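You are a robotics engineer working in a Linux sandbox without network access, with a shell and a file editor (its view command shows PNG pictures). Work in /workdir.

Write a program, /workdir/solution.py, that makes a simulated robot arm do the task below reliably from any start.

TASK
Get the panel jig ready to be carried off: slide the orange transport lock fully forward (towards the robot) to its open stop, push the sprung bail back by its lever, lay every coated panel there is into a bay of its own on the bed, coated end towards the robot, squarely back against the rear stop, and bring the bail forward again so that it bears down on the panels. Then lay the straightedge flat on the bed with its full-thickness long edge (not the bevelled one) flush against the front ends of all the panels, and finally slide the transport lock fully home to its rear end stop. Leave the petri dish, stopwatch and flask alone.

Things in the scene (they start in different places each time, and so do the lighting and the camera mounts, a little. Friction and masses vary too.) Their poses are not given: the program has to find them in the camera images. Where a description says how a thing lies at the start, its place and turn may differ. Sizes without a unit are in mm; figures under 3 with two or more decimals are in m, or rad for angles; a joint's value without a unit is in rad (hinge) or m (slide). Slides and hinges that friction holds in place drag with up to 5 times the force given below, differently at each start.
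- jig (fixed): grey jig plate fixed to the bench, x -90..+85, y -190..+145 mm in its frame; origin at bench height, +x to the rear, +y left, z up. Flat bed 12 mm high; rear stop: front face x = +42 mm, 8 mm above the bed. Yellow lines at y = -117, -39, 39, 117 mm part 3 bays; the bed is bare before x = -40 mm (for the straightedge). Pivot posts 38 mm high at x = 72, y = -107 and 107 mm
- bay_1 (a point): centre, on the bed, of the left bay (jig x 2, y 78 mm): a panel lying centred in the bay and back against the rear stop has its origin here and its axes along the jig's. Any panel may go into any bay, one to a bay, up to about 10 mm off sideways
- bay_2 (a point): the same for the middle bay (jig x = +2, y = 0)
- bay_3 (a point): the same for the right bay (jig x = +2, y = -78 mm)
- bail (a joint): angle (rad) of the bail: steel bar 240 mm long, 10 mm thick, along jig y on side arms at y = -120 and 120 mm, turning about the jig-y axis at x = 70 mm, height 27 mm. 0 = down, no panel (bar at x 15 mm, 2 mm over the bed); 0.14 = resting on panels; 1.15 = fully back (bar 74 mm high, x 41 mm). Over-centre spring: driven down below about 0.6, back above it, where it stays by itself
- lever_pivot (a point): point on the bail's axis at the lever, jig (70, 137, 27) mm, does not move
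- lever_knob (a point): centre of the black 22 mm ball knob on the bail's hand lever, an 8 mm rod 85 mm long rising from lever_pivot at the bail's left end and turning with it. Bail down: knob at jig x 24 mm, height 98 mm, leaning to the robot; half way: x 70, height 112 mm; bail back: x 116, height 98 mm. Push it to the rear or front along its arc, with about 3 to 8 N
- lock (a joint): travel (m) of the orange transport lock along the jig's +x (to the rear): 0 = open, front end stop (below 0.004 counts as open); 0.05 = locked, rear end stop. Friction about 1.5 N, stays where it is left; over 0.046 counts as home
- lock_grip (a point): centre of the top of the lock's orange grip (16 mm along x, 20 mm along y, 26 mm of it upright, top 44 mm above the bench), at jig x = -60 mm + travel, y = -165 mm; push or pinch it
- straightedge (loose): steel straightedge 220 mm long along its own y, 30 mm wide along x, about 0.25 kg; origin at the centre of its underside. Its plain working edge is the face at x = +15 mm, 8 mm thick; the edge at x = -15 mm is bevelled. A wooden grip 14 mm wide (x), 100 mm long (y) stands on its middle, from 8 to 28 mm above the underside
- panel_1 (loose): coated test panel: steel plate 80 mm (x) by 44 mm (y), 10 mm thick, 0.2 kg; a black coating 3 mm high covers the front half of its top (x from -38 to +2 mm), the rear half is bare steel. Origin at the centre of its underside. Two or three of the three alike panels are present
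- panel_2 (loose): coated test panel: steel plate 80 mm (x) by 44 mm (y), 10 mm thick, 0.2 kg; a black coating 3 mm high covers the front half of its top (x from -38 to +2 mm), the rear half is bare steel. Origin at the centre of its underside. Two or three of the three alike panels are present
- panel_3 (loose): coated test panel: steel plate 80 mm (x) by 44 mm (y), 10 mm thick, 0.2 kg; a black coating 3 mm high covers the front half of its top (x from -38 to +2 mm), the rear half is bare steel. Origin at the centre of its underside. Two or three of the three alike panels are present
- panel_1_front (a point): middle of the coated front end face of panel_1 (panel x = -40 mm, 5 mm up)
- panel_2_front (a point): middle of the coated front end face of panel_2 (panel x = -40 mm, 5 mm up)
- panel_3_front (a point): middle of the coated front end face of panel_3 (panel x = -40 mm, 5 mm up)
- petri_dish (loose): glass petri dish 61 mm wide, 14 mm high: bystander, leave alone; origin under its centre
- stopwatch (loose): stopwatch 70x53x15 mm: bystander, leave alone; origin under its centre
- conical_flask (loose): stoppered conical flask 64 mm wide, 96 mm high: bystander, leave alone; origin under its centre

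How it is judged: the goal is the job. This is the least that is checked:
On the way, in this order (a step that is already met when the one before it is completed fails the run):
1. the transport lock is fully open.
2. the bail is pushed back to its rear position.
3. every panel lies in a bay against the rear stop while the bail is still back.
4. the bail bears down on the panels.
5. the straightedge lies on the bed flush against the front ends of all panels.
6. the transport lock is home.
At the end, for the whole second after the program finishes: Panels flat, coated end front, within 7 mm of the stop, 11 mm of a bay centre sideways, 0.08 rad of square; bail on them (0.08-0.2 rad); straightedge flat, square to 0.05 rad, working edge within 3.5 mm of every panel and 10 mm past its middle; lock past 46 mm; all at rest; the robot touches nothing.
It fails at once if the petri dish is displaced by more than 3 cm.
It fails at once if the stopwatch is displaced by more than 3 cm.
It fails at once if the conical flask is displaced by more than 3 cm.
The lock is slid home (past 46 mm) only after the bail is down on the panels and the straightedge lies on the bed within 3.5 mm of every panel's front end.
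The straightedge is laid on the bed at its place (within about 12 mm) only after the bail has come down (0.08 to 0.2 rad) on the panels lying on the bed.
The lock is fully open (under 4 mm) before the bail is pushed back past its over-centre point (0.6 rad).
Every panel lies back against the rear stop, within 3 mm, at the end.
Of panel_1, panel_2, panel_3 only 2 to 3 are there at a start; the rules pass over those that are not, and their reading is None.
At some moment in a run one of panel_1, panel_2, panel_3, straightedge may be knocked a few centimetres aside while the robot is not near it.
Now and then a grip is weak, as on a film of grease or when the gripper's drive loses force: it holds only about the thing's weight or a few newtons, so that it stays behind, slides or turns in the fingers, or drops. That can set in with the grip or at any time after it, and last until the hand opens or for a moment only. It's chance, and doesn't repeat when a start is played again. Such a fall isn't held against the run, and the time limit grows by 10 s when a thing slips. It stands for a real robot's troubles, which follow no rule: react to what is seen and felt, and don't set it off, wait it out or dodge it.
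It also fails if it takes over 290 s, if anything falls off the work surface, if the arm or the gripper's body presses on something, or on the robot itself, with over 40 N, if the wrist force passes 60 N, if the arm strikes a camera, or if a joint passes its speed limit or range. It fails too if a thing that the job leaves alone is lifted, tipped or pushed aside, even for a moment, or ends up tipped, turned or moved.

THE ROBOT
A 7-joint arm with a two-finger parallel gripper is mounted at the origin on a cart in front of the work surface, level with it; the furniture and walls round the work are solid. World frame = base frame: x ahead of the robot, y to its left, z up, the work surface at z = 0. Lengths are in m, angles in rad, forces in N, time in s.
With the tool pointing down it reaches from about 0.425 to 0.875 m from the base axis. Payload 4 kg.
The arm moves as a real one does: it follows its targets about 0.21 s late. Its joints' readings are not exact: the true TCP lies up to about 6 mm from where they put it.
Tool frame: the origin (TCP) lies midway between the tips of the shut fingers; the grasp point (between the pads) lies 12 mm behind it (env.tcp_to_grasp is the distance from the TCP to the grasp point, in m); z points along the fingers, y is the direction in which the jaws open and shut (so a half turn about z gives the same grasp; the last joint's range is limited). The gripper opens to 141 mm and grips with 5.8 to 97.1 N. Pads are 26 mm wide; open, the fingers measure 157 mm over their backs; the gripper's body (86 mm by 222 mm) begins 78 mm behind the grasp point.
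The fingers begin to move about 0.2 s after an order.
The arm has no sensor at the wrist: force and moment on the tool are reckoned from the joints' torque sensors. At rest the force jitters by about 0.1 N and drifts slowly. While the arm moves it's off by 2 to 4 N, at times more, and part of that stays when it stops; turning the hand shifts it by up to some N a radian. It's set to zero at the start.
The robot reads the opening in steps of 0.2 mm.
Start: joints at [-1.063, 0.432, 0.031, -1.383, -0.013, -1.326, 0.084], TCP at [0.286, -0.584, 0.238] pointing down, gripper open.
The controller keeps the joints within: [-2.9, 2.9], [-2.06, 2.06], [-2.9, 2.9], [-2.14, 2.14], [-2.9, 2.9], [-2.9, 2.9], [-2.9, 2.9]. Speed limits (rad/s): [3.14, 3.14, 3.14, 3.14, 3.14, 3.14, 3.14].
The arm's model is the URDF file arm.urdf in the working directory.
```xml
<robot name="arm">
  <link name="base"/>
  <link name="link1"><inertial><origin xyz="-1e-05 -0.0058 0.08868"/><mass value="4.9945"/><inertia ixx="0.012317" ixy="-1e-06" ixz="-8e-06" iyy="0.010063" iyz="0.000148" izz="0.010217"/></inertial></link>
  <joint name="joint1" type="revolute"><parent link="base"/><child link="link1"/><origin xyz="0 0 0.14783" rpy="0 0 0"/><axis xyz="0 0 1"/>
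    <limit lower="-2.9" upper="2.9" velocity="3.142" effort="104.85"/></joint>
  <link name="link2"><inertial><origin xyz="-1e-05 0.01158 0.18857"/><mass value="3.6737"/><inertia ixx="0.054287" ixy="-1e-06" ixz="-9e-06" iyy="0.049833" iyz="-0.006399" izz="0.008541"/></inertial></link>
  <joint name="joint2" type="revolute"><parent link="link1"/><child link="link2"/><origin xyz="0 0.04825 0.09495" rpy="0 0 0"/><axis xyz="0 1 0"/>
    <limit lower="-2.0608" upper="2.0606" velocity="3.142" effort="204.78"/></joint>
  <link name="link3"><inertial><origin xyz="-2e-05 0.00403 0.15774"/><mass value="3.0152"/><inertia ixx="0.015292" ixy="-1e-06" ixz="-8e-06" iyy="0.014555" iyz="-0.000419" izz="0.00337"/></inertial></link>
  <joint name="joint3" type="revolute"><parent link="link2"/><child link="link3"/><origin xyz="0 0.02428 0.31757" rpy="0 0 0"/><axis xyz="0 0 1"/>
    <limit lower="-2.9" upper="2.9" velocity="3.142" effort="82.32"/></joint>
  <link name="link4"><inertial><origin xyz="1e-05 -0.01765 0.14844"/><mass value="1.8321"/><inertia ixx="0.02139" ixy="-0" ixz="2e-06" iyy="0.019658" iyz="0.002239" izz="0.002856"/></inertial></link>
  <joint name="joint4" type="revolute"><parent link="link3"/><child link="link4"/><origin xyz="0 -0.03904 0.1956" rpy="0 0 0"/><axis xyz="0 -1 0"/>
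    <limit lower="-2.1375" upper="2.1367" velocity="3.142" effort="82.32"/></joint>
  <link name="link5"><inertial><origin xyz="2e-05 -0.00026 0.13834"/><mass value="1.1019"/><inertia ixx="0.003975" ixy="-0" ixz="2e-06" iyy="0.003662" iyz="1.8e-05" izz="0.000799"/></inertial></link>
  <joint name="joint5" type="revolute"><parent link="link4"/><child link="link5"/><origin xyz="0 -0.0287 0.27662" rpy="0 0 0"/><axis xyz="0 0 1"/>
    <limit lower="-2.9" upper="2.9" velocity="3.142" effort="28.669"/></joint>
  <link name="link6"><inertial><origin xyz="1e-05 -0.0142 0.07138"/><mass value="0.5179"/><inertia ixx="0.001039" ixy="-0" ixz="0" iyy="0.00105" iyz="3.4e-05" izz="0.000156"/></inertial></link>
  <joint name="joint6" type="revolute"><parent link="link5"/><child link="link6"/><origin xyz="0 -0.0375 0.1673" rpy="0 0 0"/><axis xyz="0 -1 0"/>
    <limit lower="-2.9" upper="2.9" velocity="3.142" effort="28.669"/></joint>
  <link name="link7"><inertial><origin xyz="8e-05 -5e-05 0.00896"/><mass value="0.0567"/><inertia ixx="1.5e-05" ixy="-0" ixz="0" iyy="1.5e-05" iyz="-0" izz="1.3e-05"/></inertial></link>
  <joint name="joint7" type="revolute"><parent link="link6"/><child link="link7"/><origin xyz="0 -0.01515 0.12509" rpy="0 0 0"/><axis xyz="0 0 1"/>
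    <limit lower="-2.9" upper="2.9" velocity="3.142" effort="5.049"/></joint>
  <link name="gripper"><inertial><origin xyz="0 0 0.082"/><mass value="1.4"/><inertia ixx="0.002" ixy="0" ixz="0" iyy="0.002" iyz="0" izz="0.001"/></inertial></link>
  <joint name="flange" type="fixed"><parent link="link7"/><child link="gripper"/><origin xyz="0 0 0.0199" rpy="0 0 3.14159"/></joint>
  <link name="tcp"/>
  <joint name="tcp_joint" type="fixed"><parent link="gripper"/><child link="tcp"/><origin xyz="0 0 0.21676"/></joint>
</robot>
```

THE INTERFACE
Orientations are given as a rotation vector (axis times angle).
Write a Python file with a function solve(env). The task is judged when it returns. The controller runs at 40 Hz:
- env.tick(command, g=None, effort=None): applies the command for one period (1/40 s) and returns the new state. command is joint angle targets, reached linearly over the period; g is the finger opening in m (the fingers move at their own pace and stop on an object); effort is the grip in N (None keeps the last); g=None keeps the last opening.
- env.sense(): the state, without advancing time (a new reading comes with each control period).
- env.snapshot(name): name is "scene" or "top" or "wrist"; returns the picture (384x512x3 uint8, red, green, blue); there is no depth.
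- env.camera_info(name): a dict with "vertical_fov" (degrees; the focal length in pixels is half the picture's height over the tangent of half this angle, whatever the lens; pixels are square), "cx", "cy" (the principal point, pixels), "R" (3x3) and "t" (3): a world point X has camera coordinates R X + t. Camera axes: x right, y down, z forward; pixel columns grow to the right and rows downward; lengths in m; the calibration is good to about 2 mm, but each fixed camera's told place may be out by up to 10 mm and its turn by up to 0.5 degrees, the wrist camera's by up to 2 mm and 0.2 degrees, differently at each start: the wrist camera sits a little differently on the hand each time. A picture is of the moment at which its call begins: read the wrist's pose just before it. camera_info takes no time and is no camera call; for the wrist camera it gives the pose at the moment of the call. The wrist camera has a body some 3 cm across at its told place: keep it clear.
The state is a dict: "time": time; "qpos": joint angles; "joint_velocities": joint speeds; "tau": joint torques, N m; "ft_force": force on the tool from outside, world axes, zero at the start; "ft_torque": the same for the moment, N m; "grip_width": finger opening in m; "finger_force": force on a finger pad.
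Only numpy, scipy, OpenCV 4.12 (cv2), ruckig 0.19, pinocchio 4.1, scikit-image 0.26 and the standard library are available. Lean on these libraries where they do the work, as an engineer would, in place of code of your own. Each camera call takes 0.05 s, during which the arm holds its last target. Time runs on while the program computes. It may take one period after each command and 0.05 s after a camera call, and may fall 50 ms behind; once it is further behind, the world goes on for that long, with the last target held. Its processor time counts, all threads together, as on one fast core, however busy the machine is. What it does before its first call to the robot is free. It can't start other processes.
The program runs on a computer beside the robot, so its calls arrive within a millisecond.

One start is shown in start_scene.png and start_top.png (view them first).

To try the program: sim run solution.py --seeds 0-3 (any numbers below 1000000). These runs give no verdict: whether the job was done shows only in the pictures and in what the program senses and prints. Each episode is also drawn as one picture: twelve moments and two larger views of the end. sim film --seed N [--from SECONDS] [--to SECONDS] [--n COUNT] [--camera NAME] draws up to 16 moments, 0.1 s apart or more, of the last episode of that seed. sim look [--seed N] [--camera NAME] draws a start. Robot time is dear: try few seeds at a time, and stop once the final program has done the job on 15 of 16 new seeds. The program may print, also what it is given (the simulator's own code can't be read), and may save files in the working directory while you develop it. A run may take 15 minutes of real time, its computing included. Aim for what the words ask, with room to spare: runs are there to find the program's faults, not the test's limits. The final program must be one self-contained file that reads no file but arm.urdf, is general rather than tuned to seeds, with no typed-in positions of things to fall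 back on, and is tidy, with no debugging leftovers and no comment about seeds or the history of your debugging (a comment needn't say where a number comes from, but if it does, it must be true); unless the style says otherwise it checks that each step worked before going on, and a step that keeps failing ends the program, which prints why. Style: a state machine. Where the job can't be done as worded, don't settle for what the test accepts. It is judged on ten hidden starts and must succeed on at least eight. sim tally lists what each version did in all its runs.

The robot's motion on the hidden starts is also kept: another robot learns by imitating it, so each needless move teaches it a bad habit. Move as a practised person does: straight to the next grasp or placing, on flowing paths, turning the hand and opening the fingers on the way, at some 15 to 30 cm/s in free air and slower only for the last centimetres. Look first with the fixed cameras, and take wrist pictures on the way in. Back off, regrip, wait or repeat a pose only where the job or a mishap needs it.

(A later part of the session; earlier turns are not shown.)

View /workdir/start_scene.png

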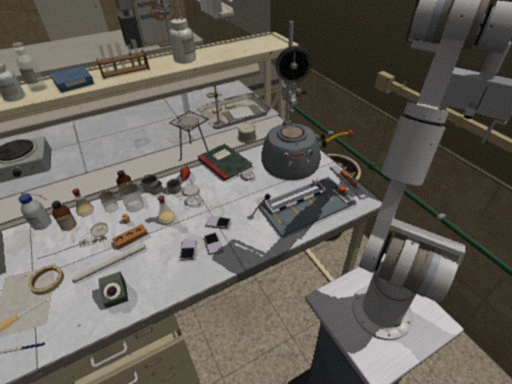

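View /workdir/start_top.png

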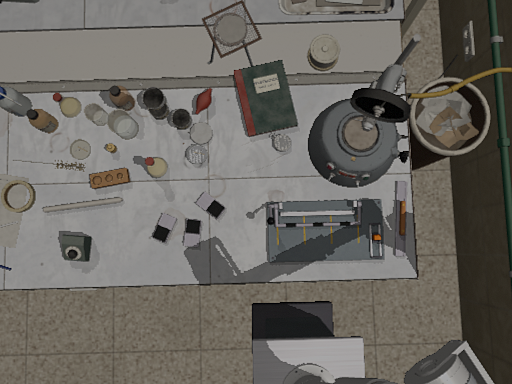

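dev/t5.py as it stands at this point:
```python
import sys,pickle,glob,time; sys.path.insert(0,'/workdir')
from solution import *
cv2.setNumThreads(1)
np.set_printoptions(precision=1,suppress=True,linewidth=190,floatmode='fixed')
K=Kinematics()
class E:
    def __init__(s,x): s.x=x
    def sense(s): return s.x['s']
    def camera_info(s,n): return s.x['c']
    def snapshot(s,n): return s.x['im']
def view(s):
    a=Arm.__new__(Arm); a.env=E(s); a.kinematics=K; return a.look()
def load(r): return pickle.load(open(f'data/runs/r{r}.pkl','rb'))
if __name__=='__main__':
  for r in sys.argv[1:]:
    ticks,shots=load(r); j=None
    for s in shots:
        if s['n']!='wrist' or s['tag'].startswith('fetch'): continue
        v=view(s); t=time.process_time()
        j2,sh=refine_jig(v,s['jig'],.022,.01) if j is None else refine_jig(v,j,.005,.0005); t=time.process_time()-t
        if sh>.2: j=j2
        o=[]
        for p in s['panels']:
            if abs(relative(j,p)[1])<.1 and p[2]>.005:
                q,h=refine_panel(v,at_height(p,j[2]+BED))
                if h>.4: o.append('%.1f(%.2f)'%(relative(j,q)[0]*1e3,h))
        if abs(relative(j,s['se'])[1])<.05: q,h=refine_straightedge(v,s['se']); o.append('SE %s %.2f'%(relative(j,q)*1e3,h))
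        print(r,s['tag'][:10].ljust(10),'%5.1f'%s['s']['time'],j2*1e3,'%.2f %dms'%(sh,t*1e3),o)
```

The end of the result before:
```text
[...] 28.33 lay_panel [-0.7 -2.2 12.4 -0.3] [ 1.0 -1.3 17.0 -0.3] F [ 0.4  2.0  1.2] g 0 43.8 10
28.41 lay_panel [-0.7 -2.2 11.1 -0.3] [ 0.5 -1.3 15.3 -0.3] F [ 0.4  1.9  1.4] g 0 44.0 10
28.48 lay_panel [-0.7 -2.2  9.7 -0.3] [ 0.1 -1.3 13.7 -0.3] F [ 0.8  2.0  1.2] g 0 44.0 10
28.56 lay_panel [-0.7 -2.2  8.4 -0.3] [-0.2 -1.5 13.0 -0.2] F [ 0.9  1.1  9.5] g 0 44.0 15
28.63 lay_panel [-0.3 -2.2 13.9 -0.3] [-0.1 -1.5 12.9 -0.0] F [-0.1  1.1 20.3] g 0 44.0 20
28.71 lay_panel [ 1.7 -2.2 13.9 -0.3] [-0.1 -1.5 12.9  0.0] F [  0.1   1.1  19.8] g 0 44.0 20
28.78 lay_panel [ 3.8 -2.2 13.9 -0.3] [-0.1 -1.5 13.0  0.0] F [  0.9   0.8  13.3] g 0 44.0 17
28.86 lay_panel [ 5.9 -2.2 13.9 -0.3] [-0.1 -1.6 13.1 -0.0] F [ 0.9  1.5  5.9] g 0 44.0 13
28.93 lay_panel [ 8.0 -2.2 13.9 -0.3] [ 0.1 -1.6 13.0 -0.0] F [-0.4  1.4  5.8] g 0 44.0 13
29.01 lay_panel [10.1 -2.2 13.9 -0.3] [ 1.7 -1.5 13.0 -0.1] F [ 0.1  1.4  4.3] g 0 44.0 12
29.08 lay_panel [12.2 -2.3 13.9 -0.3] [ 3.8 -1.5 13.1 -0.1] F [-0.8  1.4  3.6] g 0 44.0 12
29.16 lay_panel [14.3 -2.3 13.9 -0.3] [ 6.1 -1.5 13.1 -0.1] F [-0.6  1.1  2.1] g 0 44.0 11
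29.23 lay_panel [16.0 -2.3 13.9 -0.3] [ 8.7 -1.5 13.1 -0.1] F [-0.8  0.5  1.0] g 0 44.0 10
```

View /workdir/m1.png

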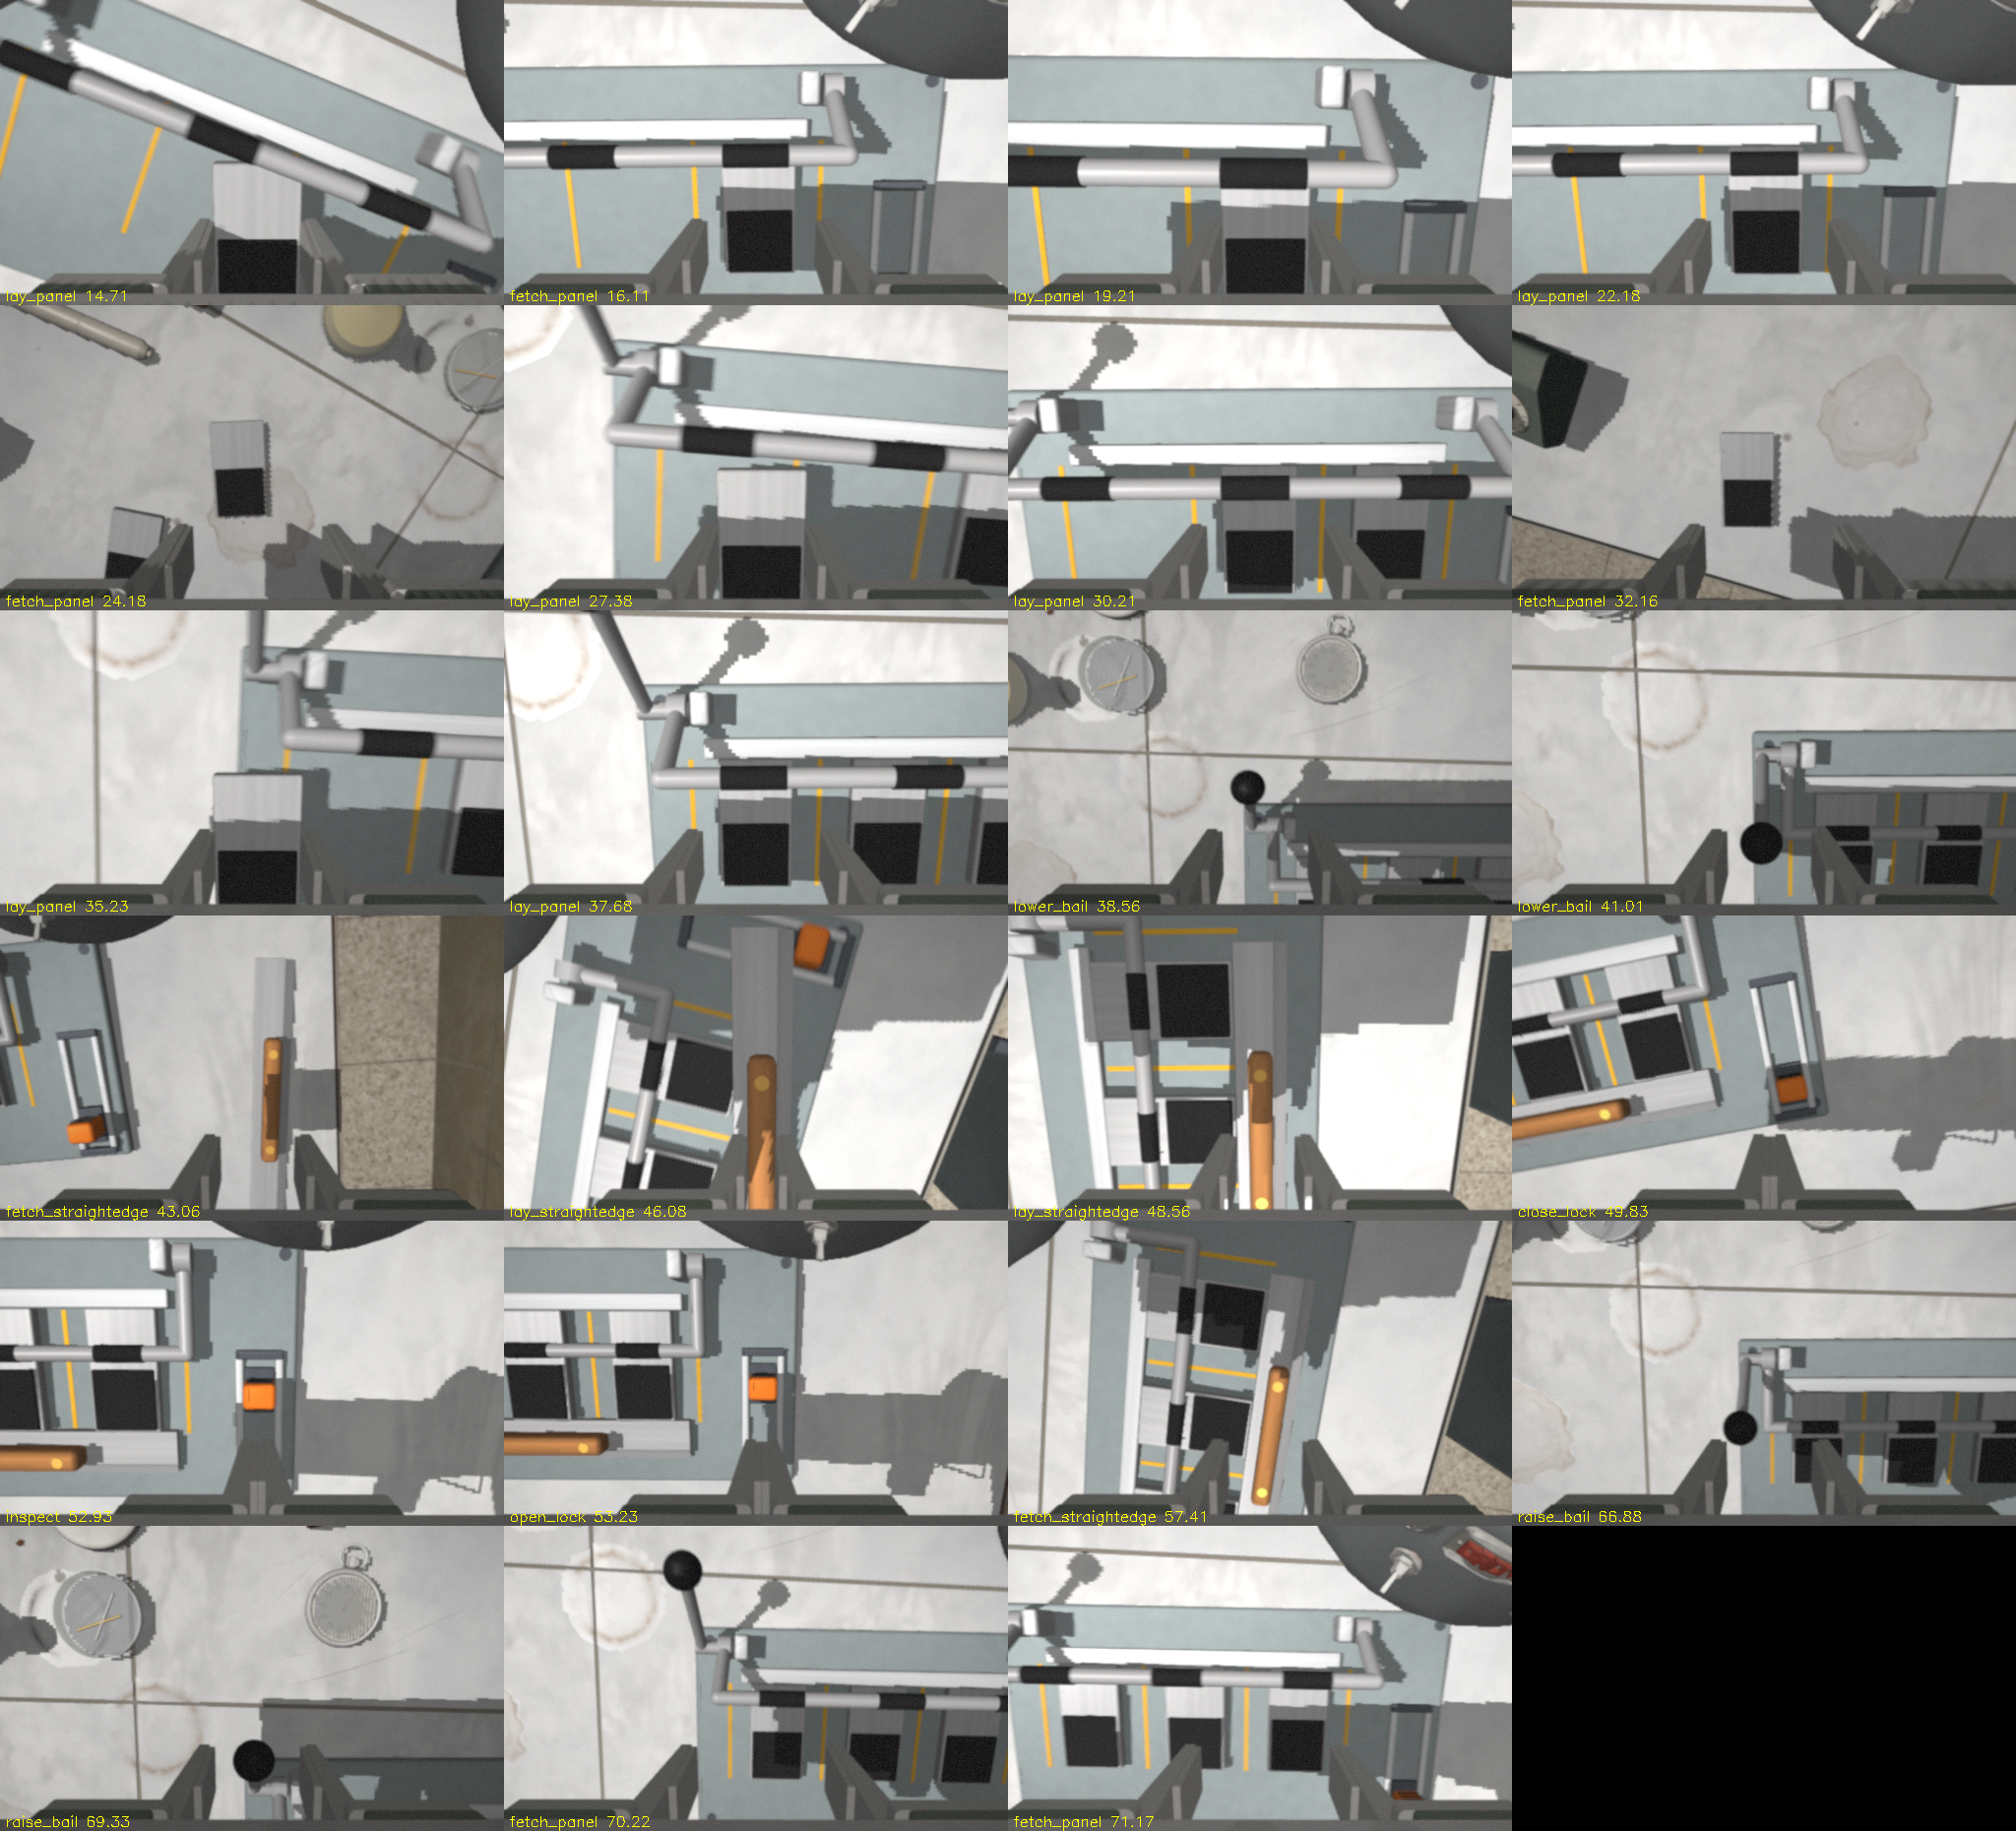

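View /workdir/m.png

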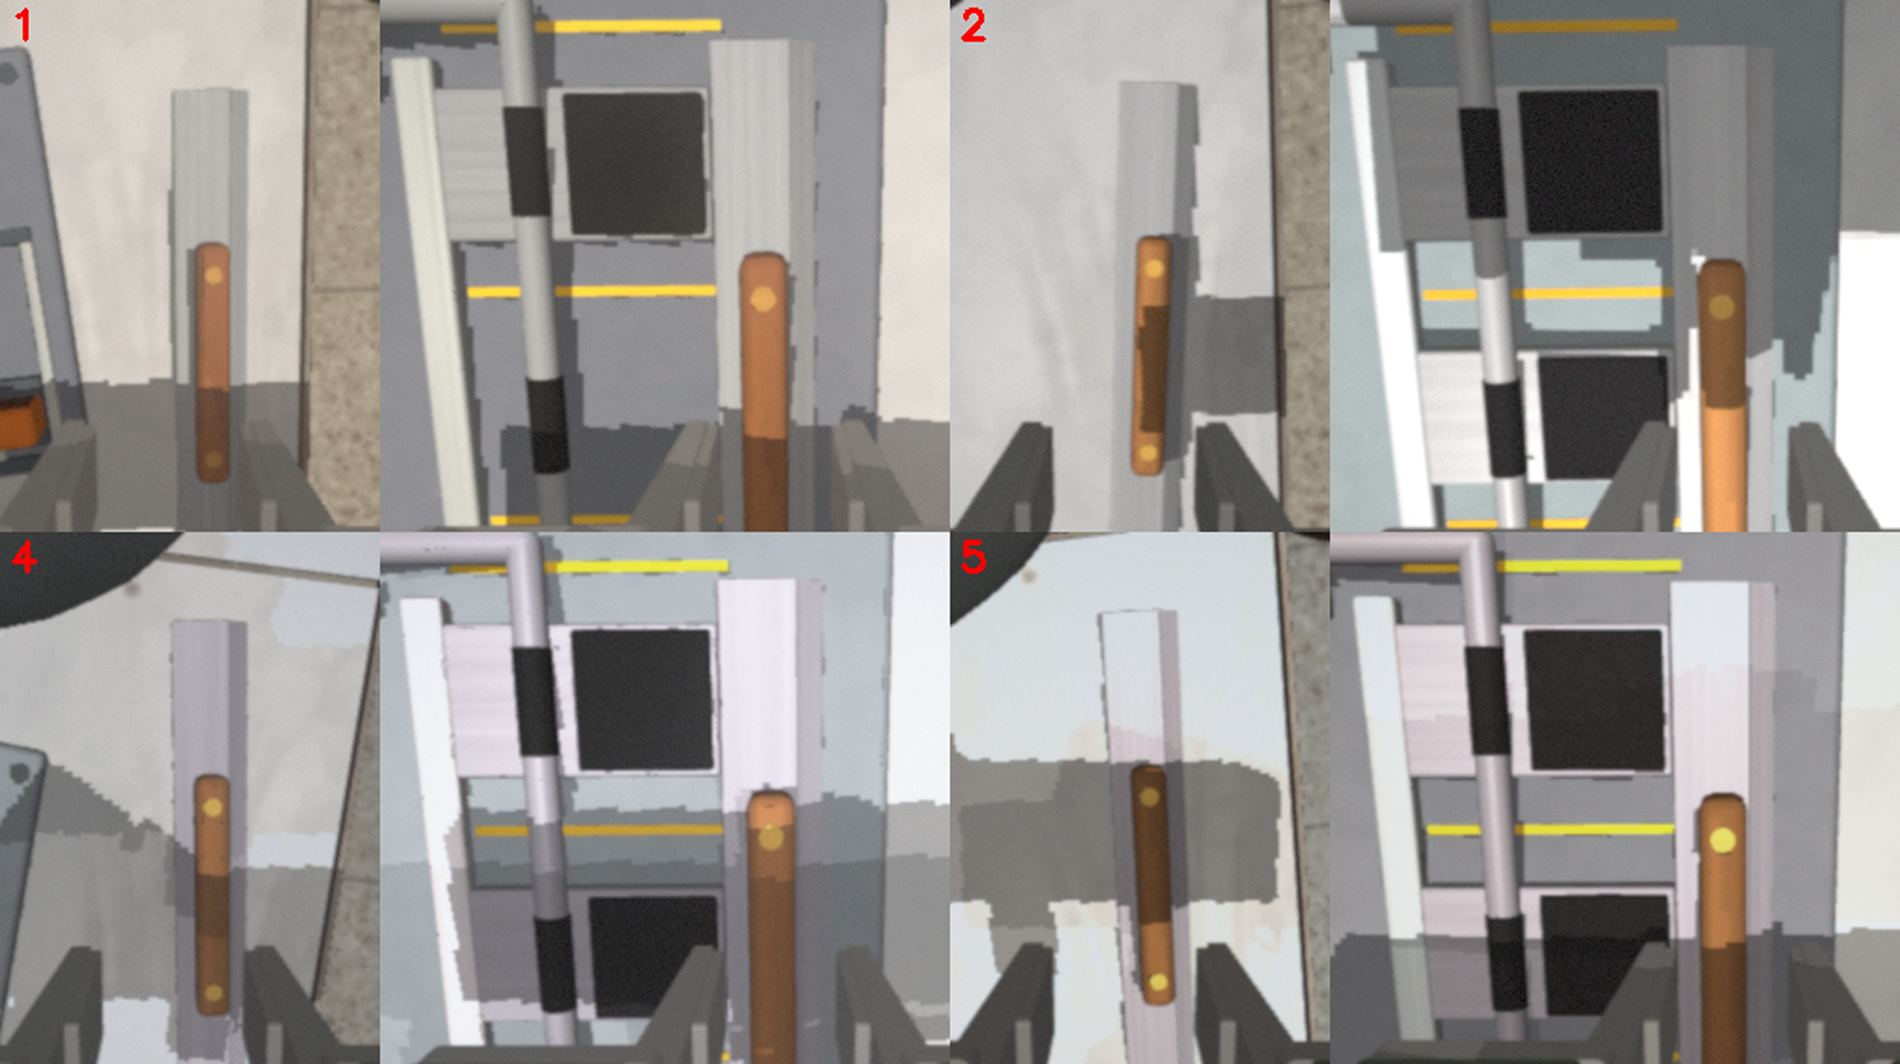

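```bash
cd /workdir; cat > dev/t7.py <<'E'
from t5 import *
ims=[]
for r in sys.argv[1:]:
    ticks,shots=load(r)
    for s in shots:
        if s['n']!='top' or s['corr'] is None: continue
        v=View(s['c'],s['im'],s['corr']); j=s['jig']; job=Job.__new__(Job); job.jig=j; o=[]
        for p in s['panels']:
            q,h=refine_panel(v,p,.006); d=displacement(p,q)*1e3
            t='%.0f/%.1f'%(d,h)
            if h<.6 or d>9:
                t+=str([('%.2f'%sc,'%.0f'%(min(displacement(p,x) for x in ps)*1e3),'%.2f'%ev.max()) for sc,ps,ev in find_panels(v,job.support,p[:3])])
            o.append(t)
        q=find_straightedge(v,job.support,s['se'][:3])
        if q is not None: q[3]=s['se'][3]+wrap(2*(q[3]-s['se'][3]))/2
        print(r,s['tag'][:12].ljust(12),'%5.1f'%s['s']['time'],*o,'SE',None if q is None else relative(s['se'],q)*1e3)
        if s['tag'] in('inspect','close_lock'): ims.append(cv2.resize(s['im'][150:290,210:430,::-1],None,fx=2.5,fy=2.5,interpolation=cv2.INTER_CUBIC))
while len(ims)%3: ims.append(ims[0]*0)
cv2.imwrite('m.png',np.vstack([np.hstack(ims[i:i+3]) for i in range(0,len(ims),3)]))
E
python dev/t7.py 1 2 4 5
```

View /workdir/m.png

```text
1 raise_bail     8.6 1/0.3[('0.19', '77', '0.87')] 0/1.0 SE [ 0.1 -0.2  0.3 -4.4]
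1 lay_panel     14.6 17/0.3[('0.34', '61', '0.90'), ('0.21', '47', '0.59')] 0/1.0 SE [ 0.3 -0.7  0.1 17.7]
1 lay_panel     22.1 2/0.8 10/0.7[('0.29', '10', '0.97')] SE [ 0.1 -0.2  0.2 -4.9]
1 lower_bail    24.8 2/0.9 3/1.0 SE [ 0.1 -0.1  0.4 -2.9]
1 lower_bail    25.8 2/0.9 2/1.0 SE [ 0.2 -0.5  0.4  1.5]
1 fetch_straig  29.2 2/0.9 3/1.0 SE None
1 close_lock    35.4 2/0.9 2/1.0 SE [-4.0  0.9 -0.3  3.5]
1 inspect       38.0 2/0.7 2/1.0 SE [-3.9  0.7 -0.3  2.1]
1 end           38.1 2/0.8 2/1.0 SE [-3.9  1.0 -0.3  0.6]
2 raise_bail     8.6 0/0.9 1/0.7 0/0.9 SE [  1.0   1.7   1.8 -35.5]
2 lay_panel     21.3 0/0.0[] 1/0.7 0/0.9 SE [  0.6   1.6   0.9 -46.0]
2 lay_panel     29.4 1/0.5[('0.32', '86', '0.86'), ('0.17', '88', '0.82'), ('0.19', '119', '0.49')] 17/0.6[('0.34', '23', '0.84'), ('0.19', '80', '0.48')] 1/0.9 SE [  0.8   1.8   1.5 -44.3]
2 lay_panel     36.8 3/0.9 2/0.4[('0.85', '75', '1.00')] 7/0.6[('0.30', '37', '0.91'), ('0.24', '81', '0.43')] SE [  0.6   1.8   1.9 -56.0]
2 lower_bail    39.6 3/1.0 4/0.9 2/0.9 SE [  1.0   1.7   2.3 -26.8]
2 lower_bail    40.6 1/1.0 3/1.0 2/0.9 SE [  1.1   1.8   2.3 -31.7]
2 fetch_straig  44.2 3/0.9 4/0.9 3/0.9 SE None
2 close_lock    50.5 3/0.9 3/0.9 3/0.9 SE [-3.4 -3.3 -1.7 -7.0]
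2 inspect       53.1 2/0.5[('0.86', '76', '1.00'), ('0.30', '12', '0.79')] 4/0.9 3/0.9 SE [-3.4 -3.3 -1.7 -7.1]
2 fetch_straig  59.8 7/0.6[('0.94', '12', '0.97'), ('0.36', '99', '0.97')] 0/0.0[('0.94', '77', '0.97'), ('0.31', '85', '0.84'), ('0.37', '63', '0.97')] 2/0.4[('0.37', '89', '0.97'), ('0.30', '78', '0.71')] SE None
2 raise_bail    68.8 0/1.0 4/0.9 10/0.3[('0.82', '44', '0.91')] SE [31.5 25.7  2.2  6.0]
2 lower_bail    73.7 3/1.0 4/0.9 3/0.9 SE [31.5 25.7  0.5  8.8]
2 lower_bail    74.7 1/1.0 2/1.0 3/0.9 SE [31.4 25.7  0.5 11.7]
2 fetch_straig  79.4 4/0.9 4/0.9 3/0.9 SE None
2 close_lock    87.0 4/1.0 4/0.9 4/0.9 SE [ -4.0  -3.1  -1.8 -13.4]
2 inspect       89.6 3/0.5[('0.84', '78', '1.00')] 4/0.9 4/0.9 SE [ -4.0  -3.1  -1.8 -13.3]
2 end           89.7 3/0.5[('0.84', '78', '1.00'), ('0.28', '9', '0.99')] 3/0.9 4/0.9 SE [ -4.0  -3.1  -1.8 -13.3]
4 raise_bail     8.5 0/1.0 0/1.0 0/1.0 SE [ 0.3 -0.1  1.1 -0.6]
4 lay_panel     14.6 0/1.0 0/0.0[] 0/1.0 SE [ 0.2  0.3  0.7 -0.7]
4 lay_panel     22.6 5/0.3[('0.24', '29', '0.54')] 2/0.4[('0.19', '89', '0.95')] 0/1.0 SE [ 0.3 -0.1  0.8 -0.9]
4 lay_panel     30.2 4/0.4[('0.97', '77', '0.95')] 2/1.0 7/0.4[] SE [ 0.3 -0.1  0.9 -0.2]
4 lower_bail    33.0 2/1.0 3/1.0 3/1.0 SE [ 0.3 -0.0  1.0 -1.0]
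4 lower_bail    34.0 2/1.0 4/1.0 2/1.0 SE [ 0.3 -0.0  1.0 -0.7]
4 fetch_straig  37.5 2/1.0 4/1.0 2/1.0 SE None
4 close_lock    43.7 3/1.0 4/1.0 3/1.0 SE [ -1.9   1.6  -0.5 -12.0]
4 inspect       46.1 3/1.0 3/0.9 3/1.0 SE [ -1.9   1.6  -0.5 -12.3]
4 end           46.2 3/1.0 4/0.9 3/1.0 SE [ -1.9   1.6  -0.5 -11.2]
5 raise_bail     8.8 0/1.0 10/0.2[('0.17', '65', '0.56')] 0/1.0 SE [-2.1 -3.6  0.7 55.8]
5 lay_panel     15.0 0/1.0 0/0.0[('0.21', '80', '0.98')] 0/1.0 SE [-1.9 -3.2  0.2 54.3]
5 lay_panel     22.3 24/0.5[('0.23', '36', '0.79'), ('0.20', '80', '0.79')] 4/0.5[('0.24', '97', '0.81'), ('0.18', '121', '0.46')] 0/1.0 SE [-0.0  0.8  0.4  0.9]
5 lay_panel     29.4 3/0.5[('0.89', '76', '1.00')] 2/0.9 3/0.6[('0.21', '93', '0.78')] SE [ 0.0 -0.1  0.2  0.8]
5 lower_bail    32.2 3/1.0 2/1.0 1/1.0 SE [-0.2 -1.4  0.5  1.1]
5 lower_bail    33.2 3/1.0 2/1.0 1/1.0 SE [-0.0  0.1  0.5  0.9]
5 fetch_straig  36.9 3/1.0 2/1.0 2/1.0 SE None
5 close_lock    43.1 3/1.0 3/1.0 2/1.0 SE [-0.0  1.4 -0.4 -9.6]
5 inspect       45.5 3/1.0 3/0.5[('0.93', '79', '0.99')] 2/1.0 SE [-0.1 -0.3 -0.4 -8.3]
5 end           45.6 3/1.0 2/0.5[('0.94', '79', '0.99')] 2/1.0 SE [-0.2 -0.8 -0.4 -9.2]
```

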